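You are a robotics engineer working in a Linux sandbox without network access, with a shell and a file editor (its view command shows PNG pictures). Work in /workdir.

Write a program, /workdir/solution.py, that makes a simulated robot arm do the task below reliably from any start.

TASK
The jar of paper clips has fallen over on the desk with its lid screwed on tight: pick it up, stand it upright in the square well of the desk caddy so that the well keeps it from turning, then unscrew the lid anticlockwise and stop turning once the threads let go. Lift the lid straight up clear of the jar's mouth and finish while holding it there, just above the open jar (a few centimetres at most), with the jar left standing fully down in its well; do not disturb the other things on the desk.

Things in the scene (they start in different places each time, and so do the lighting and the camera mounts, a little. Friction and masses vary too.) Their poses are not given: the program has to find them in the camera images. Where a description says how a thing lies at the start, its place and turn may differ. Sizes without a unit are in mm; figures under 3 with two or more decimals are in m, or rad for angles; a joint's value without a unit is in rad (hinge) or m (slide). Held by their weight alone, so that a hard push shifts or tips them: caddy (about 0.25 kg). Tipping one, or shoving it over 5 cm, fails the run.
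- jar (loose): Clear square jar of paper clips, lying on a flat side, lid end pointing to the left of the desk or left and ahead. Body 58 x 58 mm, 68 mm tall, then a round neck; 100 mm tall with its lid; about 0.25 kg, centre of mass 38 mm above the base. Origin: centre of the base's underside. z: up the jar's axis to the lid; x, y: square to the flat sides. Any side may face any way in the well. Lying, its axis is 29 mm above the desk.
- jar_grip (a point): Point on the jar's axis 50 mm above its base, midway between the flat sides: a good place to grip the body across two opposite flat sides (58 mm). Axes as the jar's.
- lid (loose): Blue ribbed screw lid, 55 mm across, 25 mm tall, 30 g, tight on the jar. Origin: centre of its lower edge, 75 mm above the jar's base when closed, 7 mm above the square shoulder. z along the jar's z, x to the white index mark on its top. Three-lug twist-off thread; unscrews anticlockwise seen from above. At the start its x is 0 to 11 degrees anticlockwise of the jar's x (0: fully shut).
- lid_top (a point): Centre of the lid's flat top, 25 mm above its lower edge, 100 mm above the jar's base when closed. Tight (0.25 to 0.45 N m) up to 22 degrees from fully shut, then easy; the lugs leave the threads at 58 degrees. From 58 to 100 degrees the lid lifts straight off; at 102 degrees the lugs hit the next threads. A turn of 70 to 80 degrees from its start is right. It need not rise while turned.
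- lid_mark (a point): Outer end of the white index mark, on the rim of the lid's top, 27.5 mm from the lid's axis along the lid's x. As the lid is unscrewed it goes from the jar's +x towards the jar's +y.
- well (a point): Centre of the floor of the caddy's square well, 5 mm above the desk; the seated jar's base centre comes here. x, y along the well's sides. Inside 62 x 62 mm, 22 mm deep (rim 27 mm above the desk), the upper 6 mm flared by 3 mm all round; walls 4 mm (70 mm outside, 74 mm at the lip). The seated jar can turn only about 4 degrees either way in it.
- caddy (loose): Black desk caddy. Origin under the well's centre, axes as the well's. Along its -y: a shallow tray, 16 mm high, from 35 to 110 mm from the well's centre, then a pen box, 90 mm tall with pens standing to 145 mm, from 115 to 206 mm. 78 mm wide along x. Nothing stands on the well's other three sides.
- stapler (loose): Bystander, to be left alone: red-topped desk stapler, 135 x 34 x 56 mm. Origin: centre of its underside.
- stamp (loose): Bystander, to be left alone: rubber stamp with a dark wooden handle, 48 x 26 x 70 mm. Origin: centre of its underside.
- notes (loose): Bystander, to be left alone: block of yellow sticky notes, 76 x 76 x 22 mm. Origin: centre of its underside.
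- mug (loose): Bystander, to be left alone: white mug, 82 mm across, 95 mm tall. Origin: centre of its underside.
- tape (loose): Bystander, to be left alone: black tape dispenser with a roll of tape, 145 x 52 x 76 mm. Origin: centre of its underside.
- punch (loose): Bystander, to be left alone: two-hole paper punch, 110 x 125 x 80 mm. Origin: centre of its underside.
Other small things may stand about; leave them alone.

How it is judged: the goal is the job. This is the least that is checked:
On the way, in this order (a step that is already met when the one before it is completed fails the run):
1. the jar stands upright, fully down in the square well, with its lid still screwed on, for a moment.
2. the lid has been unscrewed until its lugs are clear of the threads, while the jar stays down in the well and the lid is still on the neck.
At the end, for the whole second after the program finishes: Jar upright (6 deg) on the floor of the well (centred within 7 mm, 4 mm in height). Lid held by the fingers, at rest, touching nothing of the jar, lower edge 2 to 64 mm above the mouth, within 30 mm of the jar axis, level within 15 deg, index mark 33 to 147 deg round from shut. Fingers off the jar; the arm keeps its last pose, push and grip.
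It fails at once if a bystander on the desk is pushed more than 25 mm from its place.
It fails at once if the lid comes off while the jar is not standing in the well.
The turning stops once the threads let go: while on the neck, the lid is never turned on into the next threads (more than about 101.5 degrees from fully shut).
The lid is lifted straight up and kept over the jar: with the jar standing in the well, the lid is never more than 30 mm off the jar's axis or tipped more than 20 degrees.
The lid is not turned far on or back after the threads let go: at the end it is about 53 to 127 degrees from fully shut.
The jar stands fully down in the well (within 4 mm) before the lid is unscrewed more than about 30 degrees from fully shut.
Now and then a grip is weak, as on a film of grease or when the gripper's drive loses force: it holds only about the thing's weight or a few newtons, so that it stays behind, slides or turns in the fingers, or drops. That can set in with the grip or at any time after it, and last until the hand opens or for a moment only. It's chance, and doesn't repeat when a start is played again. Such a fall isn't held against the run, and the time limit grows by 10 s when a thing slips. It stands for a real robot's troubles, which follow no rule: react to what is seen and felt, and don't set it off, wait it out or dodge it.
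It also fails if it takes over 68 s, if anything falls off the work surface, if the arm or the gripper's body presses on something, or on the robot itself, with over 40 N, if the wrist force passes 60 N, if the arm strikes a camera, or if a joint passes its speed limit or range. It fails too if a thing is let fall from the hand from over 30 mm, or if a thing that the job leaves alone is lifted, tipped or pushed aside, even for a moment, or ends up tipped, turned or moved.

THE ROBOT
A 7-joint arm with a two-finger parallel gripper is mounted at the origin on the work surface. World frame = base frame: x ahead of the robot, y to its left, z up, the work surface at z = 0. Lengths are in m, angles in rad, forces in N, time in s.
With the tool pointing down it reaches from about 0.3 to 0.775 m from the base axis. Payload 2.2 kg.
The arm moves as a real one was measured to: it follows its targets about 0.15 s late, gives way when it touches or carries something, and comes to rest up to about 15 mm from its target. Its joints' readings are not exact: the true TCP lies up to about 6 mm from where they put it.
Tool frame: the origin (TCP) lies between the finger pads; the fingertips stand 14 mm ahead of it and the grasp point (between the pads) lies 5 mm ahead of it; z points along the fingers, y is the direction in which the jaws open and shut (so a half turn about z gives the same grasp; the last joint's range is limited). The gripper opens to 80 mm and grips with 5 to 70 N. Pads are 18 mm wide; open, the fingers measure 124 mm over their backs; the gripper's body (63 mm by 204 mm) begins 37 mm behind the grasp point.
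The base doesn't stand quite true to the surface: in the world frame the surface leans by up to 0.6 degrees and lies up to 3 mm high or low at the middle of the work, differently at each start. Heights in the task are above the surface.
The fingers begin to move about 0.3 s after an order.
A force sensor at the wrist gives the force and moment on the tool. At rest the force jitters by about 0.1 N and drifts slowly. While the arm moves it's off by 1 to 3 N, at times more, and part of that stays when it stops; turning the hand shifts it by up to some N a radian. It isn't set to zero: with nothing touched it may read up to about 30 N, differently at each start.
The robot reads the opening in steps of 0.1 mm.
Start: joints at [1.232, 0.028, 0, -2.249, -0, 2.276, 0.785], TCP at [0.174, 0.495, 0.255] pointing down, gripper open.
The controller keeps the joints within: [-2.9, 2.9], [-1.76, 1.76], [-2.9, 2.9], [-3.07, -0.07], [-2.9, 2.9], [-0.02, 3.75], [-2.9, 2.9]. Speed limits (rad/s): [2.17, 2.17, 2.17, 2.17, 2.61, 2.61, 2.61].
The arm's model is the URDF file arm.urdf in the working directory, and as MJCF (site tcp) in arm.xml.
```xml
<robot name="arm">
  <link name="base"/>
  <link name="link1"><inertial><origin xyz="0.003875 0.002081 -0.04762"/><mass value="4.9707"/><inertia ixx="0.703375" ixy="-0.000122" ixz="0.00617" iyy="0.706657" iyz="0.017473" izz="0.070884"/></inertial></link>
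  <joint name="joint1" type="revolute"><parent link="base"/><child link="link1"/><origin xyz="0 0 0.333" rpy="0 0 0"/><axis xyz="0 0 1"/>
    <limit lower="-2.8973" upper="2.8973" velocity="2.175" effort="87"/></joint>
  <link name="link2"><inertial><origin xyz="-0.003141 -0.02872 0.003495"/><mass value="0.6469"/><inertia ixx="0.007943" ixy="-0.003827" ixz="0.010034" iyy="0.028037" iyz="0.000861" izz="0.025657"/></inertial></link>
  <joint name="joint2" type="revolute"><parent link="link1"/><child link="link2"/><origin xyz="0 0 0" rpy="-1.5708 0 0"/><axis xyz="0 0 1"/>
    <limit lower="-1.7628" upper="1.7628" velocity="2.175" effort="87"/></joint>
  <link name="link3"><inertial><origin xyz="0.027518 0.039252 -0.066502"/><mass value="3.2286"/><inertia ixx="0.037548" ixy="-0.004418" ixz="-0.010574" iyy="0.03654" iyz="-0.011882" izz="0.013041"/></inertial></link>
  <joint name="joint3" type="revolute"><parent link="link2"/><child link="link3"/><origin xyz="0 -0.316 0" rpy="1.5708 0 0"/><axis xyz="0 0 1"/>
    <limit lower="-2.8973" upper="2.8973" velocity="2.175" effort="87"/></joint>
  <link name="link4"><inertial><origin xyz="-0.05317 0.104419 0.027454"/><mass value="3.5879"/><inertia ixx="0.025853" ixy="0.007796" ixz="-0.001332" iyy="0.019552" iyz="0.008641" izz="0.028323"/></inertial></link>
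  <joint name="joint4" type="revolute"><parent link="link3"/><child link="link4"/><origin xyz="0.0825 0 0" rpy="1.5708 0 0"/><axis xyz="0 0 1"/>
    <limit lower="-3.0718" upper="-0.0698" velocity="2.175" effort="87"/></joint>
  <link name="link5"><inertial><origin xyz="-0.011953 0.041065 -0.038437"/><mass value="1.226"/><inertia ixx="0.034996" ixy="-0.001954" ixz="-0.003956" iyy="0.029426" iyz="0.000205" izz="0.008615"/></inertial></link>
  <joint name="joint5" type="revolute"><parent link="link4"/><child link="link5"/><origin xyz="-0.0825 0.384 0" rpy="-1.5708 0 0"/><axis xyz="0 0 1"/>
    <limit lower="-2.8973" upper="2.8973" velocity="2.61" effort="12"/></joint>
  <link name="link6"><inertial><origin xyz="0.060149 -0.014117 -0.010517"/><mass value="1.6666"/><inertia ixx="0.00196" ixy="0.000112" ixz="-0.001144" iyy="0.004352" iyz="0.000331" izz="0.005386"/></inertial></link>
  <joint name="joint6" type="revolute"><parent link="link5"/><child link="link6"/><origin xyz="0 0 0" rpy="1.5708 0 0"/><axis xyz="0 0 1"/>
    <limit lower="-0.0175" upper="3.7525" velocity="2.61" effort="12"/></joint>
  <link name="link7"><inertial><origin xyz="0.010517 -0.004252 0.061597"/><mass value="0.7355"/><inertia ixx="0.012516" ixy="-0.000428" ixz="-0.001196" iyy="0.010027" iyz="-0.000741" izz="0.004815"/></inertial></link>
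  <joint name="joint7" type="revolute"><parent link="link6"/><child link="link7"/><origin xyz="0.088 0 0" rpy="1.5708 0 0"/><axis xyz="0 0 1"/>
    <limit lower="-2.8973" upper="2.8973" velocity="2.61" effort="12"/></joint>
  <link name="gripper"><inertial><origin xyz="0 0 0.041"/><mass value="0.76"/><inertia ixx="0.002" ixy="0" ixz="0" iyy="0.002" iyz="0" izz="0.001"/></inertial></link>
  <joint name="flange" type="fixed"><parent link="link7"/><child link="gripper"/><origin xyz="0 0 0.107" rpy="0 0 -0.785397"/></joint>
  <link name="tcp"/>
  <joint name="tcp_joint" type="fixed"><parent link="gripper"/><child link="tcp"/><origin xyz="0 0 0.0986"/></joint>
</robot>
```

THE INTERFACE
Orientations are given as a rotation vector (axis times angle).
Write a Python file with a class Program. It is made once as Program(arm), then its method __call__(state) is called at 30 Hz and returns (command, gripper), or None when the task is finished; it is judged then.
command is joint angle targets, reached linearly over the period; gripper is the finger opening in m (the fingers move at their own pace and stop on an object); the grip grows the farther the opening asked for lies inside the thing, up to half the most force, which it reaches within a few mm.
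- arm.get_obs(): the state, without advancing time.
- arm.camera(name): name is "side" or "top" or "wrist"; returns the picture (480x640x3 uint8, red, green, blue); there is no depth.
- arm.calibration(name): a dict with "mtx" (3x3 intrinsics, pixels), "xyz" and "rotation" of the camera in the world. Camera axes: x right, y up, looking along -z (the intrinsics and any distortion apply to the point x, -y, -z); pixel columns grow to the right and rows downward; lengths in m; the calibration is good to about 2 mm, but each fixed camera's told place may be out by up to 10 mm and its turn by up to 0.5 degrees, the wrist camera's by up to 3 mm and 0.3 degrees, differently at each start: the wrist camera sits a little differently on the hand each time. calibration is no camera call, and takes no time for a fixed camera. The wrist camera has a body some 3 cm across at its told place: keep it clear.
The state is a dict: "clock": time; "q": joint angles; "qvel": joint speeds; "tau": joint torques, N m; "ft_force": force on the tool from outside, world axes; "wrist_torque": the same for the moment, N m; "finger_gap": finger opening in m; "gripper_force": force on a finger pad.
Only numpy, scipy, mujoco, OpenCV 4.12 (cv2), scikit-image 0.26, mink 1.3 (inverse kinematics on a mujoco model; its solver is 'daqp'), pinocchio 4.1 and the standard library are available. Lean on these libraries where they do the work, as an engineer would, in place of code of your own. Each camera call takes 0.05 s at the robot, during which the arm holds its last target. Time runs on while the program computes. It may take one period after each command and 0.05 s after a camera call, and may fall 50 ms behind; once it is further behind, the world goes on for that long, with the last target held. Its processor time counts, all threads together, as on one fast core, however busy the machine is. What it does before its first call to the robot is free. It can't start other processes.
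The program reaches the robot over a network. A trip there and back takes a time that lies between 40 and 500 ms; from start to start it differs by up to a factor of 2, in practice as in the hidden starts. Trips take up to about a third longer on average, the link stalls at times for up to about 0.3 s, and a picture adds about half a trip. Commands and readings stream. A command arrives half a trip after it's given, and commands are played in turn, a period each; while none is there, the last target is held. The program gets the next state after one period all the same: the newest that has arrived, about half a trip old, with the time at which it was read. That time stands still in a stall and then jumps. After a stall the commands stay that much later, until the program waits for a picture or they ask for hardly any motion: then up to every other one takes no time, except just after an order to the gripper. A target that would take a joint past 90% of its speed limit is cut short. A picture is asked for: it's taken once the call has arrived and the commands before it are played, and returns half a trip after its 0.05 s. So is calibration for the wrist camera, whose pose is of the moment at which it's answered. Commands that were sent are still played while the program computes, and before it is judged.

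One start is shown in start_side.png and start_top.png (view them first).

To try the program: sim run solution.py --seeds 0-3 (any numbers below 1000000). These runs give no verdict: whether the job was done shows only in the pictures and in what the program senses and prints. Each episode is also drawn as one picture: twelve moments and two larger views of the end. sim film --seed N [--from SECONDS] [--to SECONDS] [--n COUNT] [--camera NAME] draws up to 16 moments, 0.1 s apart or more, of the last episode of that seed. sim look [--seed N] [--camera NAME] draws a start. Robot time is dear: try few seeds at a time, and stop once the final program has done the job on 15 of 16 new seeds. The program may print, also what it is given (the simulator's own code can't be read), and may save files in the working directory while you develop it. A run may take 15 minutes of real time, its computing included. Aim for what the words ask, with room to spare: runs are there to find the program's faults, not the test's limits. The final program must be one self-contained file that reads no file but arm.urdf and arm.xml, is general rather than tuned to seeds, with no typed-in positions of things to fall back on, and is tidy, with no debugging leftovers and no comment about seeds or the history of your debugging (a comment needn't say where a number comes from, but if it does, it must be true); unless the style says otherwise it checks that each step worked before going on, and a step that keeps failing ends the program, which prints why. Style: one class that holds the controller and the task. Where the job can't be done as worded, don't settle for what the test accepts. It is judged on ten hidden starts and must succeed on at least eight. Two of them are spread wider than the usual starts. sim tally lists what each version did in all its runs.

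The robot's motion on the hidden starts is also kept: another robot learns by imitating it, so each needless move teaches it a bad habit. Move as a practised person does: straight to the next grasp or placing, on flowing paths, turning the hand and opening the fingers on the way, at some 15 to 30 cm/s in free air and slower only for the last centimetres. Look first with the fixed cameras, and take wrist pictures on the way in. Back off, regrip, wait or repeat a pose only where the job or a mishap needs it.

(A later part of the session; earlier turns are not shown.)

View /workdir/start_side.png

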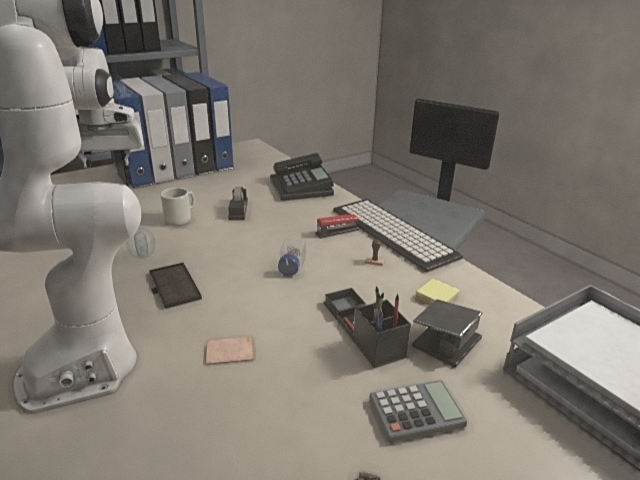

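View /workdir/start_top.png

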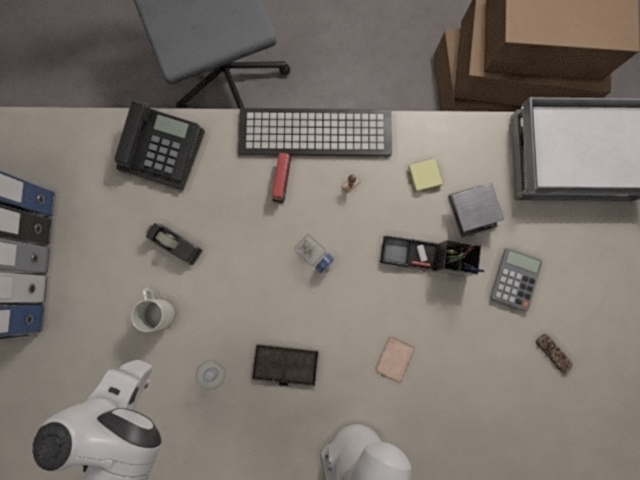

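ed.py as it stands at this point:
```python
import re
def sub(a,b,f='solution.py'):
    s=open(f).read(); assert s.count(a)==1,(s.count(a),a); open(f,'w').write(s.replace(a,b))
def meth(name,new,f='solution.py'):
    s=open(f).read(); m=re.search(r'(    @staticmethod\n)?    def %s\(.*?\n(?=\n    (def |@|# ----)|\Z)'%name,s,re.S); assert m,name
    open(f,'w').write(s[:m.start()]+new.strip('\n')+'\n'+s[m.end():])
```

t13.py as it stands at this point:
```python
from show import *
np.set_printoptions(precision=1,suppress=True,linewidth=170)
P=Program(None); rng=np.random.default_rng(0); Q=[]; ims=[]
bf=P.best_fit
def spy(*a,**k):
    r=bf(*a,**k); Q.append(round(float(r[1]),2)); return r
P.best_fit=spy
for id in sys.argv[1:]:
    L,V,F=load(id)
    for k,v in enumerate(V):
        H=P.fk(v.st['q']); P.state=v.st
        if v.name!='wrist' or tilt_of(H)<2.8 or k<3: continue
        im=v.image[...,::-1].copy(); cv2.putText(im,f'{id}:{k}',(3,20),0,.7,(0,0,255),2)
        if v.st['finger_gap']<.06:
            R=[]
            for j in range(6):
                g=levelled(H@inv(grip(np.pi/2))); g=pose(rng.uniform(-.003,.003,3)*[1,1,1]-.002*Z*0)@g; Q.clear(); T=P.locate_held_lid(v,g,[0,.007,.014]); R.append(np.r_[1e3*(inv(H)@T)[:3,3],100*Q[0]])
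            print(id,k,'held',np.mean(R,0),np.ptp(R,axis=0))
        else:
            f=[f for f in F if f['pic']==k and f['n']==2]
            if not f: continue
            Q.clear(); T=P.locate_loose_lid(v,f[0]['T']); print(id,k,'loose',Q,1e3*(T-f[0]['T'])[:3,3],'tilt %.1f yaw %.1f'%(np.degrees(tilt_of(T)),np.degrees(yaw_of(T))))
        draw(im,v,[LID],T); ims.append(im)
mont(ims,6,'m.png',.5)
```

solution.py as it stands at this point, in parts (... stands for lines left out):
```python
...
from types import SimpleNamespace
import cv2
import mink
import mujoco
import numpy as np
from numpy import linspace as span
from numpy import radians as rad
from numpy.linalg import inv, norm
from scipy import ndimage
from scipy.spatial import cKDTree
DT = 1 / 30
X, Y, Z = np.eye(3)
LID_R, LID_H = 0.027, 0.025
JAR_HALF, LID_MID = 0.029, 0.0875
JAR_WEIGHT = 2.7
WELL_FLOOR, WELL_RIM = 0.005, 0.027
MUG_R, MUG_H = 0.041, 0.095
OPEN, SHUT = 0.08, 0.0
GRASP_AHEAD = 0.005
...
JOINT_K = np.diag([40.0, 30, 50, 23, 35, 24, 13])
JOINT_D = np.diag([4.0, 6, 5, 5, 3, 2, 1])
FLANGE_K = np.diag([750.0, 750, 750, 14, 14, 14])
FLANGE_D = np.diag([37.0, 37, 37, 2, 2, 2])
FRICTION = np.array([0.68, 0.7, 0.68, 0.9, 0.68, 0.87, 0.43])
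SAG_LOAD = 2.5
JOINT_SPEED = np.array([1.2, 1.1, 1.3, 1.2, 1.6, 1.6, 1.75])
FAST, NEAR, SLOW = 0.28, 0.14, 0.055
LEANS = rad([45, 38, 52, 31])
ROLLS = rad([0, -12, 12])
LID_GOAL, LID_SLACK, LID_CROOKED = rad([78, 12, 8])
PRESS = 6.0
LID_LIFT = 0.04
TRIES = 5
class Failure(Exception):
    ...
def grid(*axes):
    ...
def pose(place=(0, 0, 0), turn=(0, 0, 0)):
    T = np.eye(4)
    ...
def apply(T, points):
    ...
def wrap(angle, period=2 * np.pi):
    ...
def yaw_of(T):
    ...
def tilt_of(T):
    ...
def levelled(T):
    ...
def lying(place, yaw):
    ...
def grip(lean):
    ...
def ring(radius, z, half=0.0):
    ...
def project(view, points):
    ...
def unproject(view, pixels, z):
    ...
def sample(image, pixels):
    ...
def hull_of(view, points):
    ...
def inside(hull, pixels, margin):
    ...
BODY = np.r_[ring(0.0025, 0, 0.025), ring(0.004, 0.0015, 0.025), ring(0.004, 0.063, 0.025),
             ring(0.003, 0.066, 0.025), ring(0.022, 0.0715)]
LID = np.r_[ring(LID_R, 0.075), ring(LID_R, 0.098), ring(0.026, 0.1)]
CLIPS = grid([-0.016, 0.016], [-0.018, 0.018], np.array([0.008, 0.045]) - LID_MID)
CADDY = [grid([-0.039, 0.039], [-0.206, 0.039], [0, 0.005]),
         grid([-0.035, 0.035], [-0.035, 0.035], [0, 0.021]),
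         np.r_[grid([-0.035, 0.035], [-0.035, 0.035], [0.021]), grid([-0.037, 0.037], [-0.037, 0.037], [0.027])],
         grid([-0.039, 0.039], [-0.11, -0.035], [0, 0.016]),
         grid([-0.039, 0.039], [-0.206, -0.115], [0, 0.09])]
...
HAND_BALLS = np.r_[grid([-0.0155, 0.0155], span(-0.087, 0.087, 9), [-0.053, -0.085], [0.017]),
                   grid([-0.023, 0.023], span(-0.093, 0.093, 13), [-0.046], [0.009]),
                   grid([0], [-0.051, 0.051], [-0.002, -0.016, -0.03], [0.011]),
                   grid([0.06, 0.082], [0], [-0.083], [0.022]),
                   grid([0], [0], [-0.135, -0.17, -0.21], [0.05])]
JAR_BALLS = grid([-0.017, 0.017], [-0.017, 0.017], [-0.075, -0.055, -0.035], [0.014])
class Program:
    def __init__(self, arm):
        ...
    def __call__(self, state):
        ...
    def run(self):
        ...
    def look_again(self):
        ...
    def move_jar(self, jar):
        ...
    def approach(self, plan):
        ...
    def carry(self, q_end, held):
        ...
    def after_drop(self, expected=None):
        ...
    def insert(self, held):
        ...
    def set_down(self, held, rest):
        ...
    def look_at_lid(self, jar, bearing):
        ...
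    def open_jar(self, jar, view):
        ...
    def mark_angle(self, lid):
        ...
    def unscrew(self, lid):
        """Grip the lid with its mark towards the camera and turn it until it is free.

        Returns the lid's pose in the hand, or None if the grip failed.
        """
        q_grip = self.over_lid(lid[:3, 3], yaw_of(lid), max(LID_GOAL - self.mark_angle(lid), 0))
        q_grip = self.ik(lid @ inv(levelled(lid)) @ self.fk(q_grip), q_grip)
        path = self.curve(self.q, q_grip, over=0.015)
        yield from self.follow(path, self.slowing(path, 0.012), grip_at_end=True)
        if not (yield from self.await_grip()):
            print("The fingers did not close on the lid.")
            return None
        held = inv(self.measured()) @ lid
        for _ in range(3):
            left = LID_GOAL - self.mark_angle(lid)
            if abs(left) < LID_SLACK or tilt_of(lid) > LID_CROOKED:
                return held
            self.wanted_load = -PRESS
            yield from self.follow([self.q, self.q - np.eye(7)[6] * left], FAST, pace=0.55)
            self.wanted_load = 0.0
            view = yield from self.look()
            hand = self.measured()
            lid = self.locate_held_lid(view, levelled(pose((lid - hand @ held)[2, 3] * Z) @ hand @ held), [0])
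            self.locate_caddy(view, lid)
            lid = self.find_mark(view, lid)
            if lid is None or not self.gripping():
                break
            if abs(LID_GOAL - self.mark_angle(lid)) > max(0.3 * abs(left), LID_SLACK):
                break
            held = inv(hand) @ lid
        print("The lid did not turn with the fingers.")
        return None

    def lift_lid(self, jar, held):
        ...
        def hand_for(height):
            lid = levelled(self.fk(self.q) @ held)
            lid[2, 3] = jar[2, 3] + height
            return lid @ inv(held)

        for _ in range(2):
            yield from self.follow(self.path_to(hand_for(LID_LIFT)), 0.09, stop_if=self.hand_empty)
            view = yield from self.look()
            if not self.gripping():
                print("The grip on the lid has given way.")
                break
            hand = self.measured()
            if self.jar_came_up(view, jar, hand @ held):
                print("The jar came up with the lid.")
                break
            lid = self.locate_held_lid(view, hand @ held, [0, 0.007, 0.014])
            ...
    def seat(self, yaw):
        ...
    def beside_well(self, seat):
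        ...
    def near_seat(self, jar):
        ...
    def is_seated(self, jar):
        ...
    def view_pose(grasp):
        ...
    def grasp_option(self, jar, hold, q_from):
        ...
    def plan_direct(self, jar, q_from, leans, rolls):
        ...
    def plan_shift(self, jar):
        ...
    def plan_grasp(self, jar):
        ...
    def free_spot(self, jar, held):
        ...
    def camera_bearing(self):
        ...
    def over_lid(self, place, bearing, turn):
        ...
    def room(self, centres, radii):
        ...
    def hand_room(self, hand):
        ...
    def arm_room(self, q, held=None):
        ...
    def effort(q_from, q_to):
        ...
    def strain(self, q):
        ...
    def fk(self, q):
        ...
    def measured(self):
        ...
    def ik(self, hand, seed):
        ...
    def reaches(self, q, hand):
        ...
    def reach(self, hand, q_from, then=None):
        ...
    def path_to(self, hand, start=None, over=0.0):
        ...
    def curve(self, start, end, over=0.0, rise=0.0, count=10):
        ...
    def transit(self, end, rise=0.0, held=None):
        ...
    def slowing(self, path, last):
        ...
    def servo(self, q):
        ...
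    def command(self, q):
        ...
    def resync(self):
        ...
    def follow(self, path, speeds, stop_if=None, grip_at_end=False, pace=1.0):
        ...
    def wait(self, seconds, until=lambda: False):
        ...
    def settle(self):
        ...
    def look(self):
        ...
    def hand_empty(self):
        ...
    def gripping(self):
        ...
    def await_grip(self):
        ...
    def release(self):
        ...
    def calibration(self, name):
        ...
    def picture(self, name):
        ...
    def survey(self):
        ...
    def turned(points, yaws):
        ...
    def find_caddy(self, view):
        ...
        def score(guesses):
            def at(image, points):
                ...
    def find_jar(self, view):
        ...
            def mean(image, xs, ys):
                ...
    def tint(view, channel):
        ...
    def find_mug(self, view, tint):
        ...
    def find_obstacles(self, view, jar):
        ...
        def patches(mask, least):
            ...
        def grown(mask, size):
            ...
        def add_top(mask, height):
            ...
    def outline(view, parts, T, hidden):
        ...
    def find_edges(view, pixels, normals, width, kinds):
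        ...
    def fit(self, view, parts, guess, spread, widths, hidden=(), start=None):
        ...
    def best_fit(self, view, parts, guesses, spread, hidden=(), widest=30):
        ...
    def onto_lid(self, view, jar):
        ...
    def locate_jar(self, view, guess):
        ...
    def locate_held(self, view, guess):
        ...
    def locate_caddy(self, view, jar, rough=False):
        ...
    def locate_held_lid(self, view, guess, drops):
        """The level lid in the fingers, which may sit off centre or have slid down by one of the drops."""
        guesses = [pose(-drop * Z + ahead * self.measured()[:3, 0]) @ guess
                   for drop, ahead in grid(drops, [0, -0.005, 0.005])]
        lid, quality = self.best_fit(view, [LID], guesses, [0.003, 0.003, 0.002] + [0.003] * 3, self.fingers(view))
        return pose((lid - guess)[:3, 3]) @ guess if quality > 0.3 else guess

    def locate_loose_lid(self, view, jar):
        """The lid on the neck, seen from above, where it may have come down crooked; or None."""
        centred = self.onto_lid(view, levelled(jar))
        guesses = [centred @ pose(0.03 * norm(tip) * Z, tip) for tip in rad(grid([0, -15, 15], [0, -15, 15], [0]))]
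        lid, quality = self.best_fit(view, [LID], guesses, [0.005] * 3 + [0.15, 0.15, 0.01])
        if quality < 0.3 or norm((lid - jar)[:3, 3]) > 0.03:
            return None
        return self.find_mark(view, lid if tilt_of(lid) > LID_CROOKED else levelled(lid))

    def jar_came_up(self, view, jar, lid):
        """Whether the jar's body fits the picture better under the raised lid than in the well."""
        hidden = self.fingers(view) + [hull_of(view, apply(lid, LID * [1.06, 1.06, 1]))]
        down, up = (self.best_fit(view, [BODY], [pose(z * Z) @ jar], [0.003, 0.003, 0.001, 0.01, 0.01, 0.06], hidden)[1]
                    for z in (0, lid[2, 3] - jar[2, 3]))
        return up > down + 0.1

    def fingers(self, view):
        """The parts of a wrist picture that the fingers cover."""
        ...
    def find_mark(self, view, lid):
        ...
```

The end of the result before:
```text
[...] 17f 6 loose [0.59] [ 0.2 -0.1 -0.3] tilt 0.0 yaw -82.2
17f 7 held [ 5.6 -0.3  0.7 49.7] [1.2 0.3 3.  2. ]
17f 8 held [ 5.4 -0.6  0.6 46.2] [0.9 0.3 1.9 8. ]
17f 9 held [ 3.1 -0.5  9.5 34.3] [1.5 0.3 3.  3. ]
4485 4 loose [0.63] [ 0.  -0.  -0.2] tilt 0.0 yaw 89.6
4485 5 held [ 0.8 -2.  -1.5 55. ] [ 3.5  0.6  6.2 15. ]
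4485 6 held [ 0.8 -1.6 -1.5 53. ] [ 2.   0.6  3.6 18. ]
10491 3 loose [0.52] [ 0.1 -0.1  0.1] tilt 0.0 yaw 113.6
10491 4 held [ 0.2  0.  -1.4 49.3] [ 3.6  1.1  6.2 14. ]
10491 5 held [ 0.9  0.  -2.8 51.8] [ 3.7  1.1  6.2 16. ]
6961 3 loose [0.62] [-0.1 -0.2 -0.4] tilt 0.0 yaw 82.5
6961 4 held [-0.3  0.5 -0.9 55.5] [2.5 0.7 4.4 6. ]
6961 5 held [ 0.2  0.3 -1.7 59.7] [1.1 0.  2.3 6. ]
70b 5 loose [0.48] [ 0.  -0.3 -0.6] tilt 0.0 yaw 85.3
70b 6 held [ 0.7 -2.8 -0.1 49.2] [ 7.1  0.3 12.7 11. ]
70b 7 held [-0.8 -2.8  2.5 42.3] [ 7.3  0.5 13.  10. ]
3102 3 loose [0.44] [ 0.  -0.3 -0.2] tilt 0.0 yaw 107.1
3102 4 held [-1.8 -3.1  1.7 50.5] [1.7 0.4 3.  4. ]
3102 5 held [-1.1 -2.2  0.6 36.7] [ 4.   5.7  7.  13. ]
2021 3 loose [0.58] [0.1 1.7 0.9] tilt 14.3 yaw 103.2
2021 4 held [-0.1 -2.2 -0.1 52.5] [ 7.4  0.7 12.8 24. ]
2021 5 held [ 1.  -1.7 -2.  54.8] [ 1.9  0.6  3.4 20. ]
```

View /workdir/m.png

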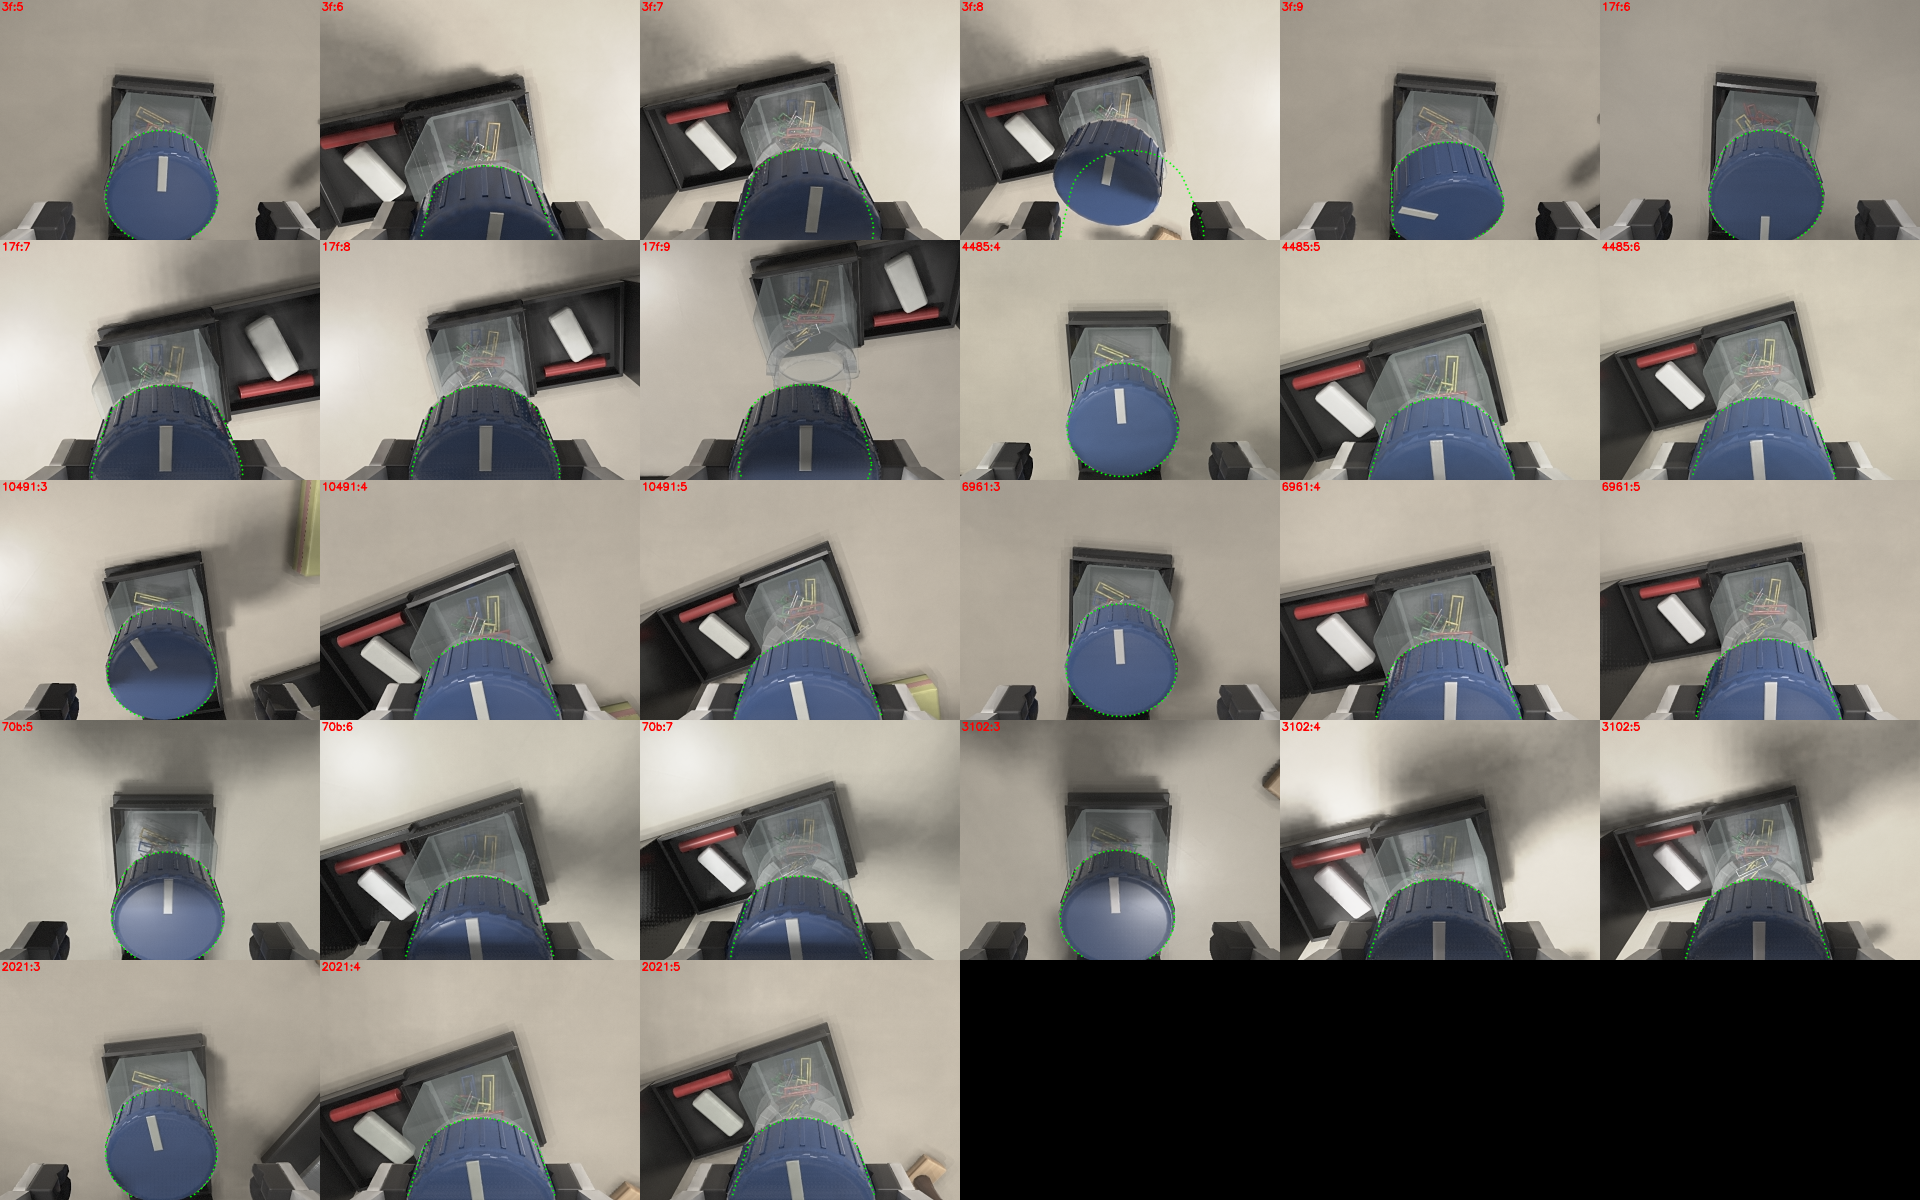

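```bash
cd /workdir && python - <<'E'
from ed import *
meth('locate_held_lid','''
    def locate_held_lid(self, view, guess, shifts):
        """The level lid in the fingers, which may be out by one of the shifts.

        Only one arc of it shows, which cannot tell a lid further off from a lower one.
        """
        spread = [0.003, 0.0005, 0.0005, 0.003, 0.003, 0.003]
        guesses = [pose(shift) @ guess for shift in shifts]
        lid, quality = self.best_fit(view, [LID], guesses, spread, self.fingers(view))
        return pose((lid - guess)[:3, 3]) @ guess if quality > 0.3 else guess
''')
sub("""            lid = self.locate_held_lid(view, levelled(pose((lid - hand @ held)[2, 3] * Z) @ hand @ held), [0])
""","""            on_neck = levelled(pose((lid - hand @ held)[2, 3] * Z) @ hand @ held)
            lid = self.locate_held_lid(view, on_neck, np.outer(span(-0.0075, 0.0075, 11), hand[:3, 0]))
""")
sub("hand @ held, [0, 0.007, 0.014])","hand @ held, np.outer(span(0.002, -0.018, 11), Z))")
meth('locate_loose_lid','''
    def locate_loose_lid(self, view, jar):
        """The lid on the neck, seen from above, where it may have come down crooked; or None."""
        centred = self.onto_lid(view, levelled(jar))
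        lid, quality = self.best_fit(view, [LID], [levelled(jar), centred], [0.005] * 3 + [0.01] * 3)
        guesses = [centred @ pose(0.03 * norm(tip) * Z, tip) for tip in rad(grid([0, -15, 15], [0, -15, 15], [0]))]
        crooked, crooked_quality = self.best_fit(view, [LID], guesses, [0.005] * 3 + [0.15, 0.15, 0.01])
        if crooked_quality > quality + 0.15 and tilt_of(crooked) > LID_CROOKED:
            lid, quality = crooked, crooked_quality
        else:
            lid = levelled(lid)
        return self.find_mark(view, lid) if quality > 0.3 and norm((lid - jar)[:3, 3]) < 0.03 else None
''')
sub("""                g=levelled(H@inv(grip(np.pi/2))); g=pose(rng.uniform(-.003,.003,3)*[1,1,1]-.002*Z*0)@g; Q.clear(); T=P.locate_held_lid(v,g,[0,.007,.014]); R""","""                g=levelled(H@inv(grip(np.pi/2))); g=pose(rng.uniform(-.003,.003,3)*[1,1,0])@g; T=P.locate_held_lid(v,g,np.outer(span(-.0075,.0075,11),H[:3,0])); Q.clear(); T=P.locate_held_lid(v,pose(Z*rng.uniform(0,.012))@T,np.outer(span(.002,-.018,11),Z)); R""",'t13.py')
E
python t13.py 3f 17f 4485 10491 6961 70b 3102 2021
```

```text
3f 5 loose [0.59, 0.59] [-0.1  0.   0.1] tilt 0.0 yaw 95.5
3f 6 held [-4.4 -0.4  0.4 43.7] [0.7 0.2 1.2 3. ]
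3f 7 held [ 4.1  0.3 -0.2 37. ] [1.2 0.5 2.9 4. ]
3f 8 held [ 0.4 -0.3 -5.8  4.5] [ 5.5  4.  10.7  1. ]
3f 9 loose [0.44, 0.64] [ 0.6 -3.3  0.4] tilt 19.4 yaw 155.5
17f 6 loose [0.55, 0.59] [ 0.2 -0.1 -0.5] tilt 0.0 yaw -82.6
17f 7 held [ 6.1 -0.2 -0.5 50.7] [1.2 0.4 2.4 3. ]
17f 8 held [ 5.4 -0.6  0.8 47.5] [0.3 0.1 1.3 5. ]
17f 9 held [ 2.  -0.1  6.3 32. ] [ 8.2  2.2 16.8  4. ]
4485 4 loose [0.6, 0.63] [0.1 0.  0.1] tilt 0.0 yaw 89.8
4485 5 held [ 0.3 -2.1 -0.8 51.5] [1.2 0.7 2.2 6. ]
4485 6 held [ 0.6 -1.8 -1.4 51. ] [0.9 0.3 1.4 8. ]
10491 3 loose [0.51, 0.52] [-0.1 -0.1 -0.3] tilt 0.0 yaw 113.6
10491 4 held [-0.1 -0.1 -1.1 47.2] [1.  0.2 2.  6. ]
10491 5 held [-0.  -0.2 -1.3 45.3] [0.6 0.2 1.1 3. ]
6961 3 loose [0.58, 0.62] [-0.1 -0.1  0.1] tilt 0.0 yaw 82.3
6961 4 held [-0.5  0.6 -0.5 55.2] [1.6 0.5 3.2 4. ]
6961 5 held [ 0.2  0.4 -1.9 57.7] [ 1.3  0.2  2.5 13. ]
70b 5 loose [0.46, 0.48] [ 0.1 -0.3 -0.7] tilt 0.0 yaw 85.3
70b 6 held [ 0.9 -3.  -0.5 46.5] [0.8 0.1 1.6 3. ]
70b 7 held [ 0.6 -3.  -0.  40.8] [1.4 0.6 2.8 3. ]
3102 3 loose [0.42, 0.44] [ 0.  -0.4 -0.5] tilt 0.0 yaw 107.0
3102 4 held [-0.9 -2.2  0.4 42.8] [ 2.2  6.3  3.3 38. ]
3102 5 held [-0.7 -3.5 -0.2 39.5] [0.7 0.2 1.4 3. ]
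2021 3 loose [0.55, 0.58] [0.1 0.2 0.3] tilt 0.0 yaw 97.8
2021 4 held [ 0.5 -2.3 -1.4 49.2] [1.  0.9 1.7 7. ]
2021 5 held [ 0.2 -2.2 -0.8 51.5] [2.  0.5 3.9 8. ]
```

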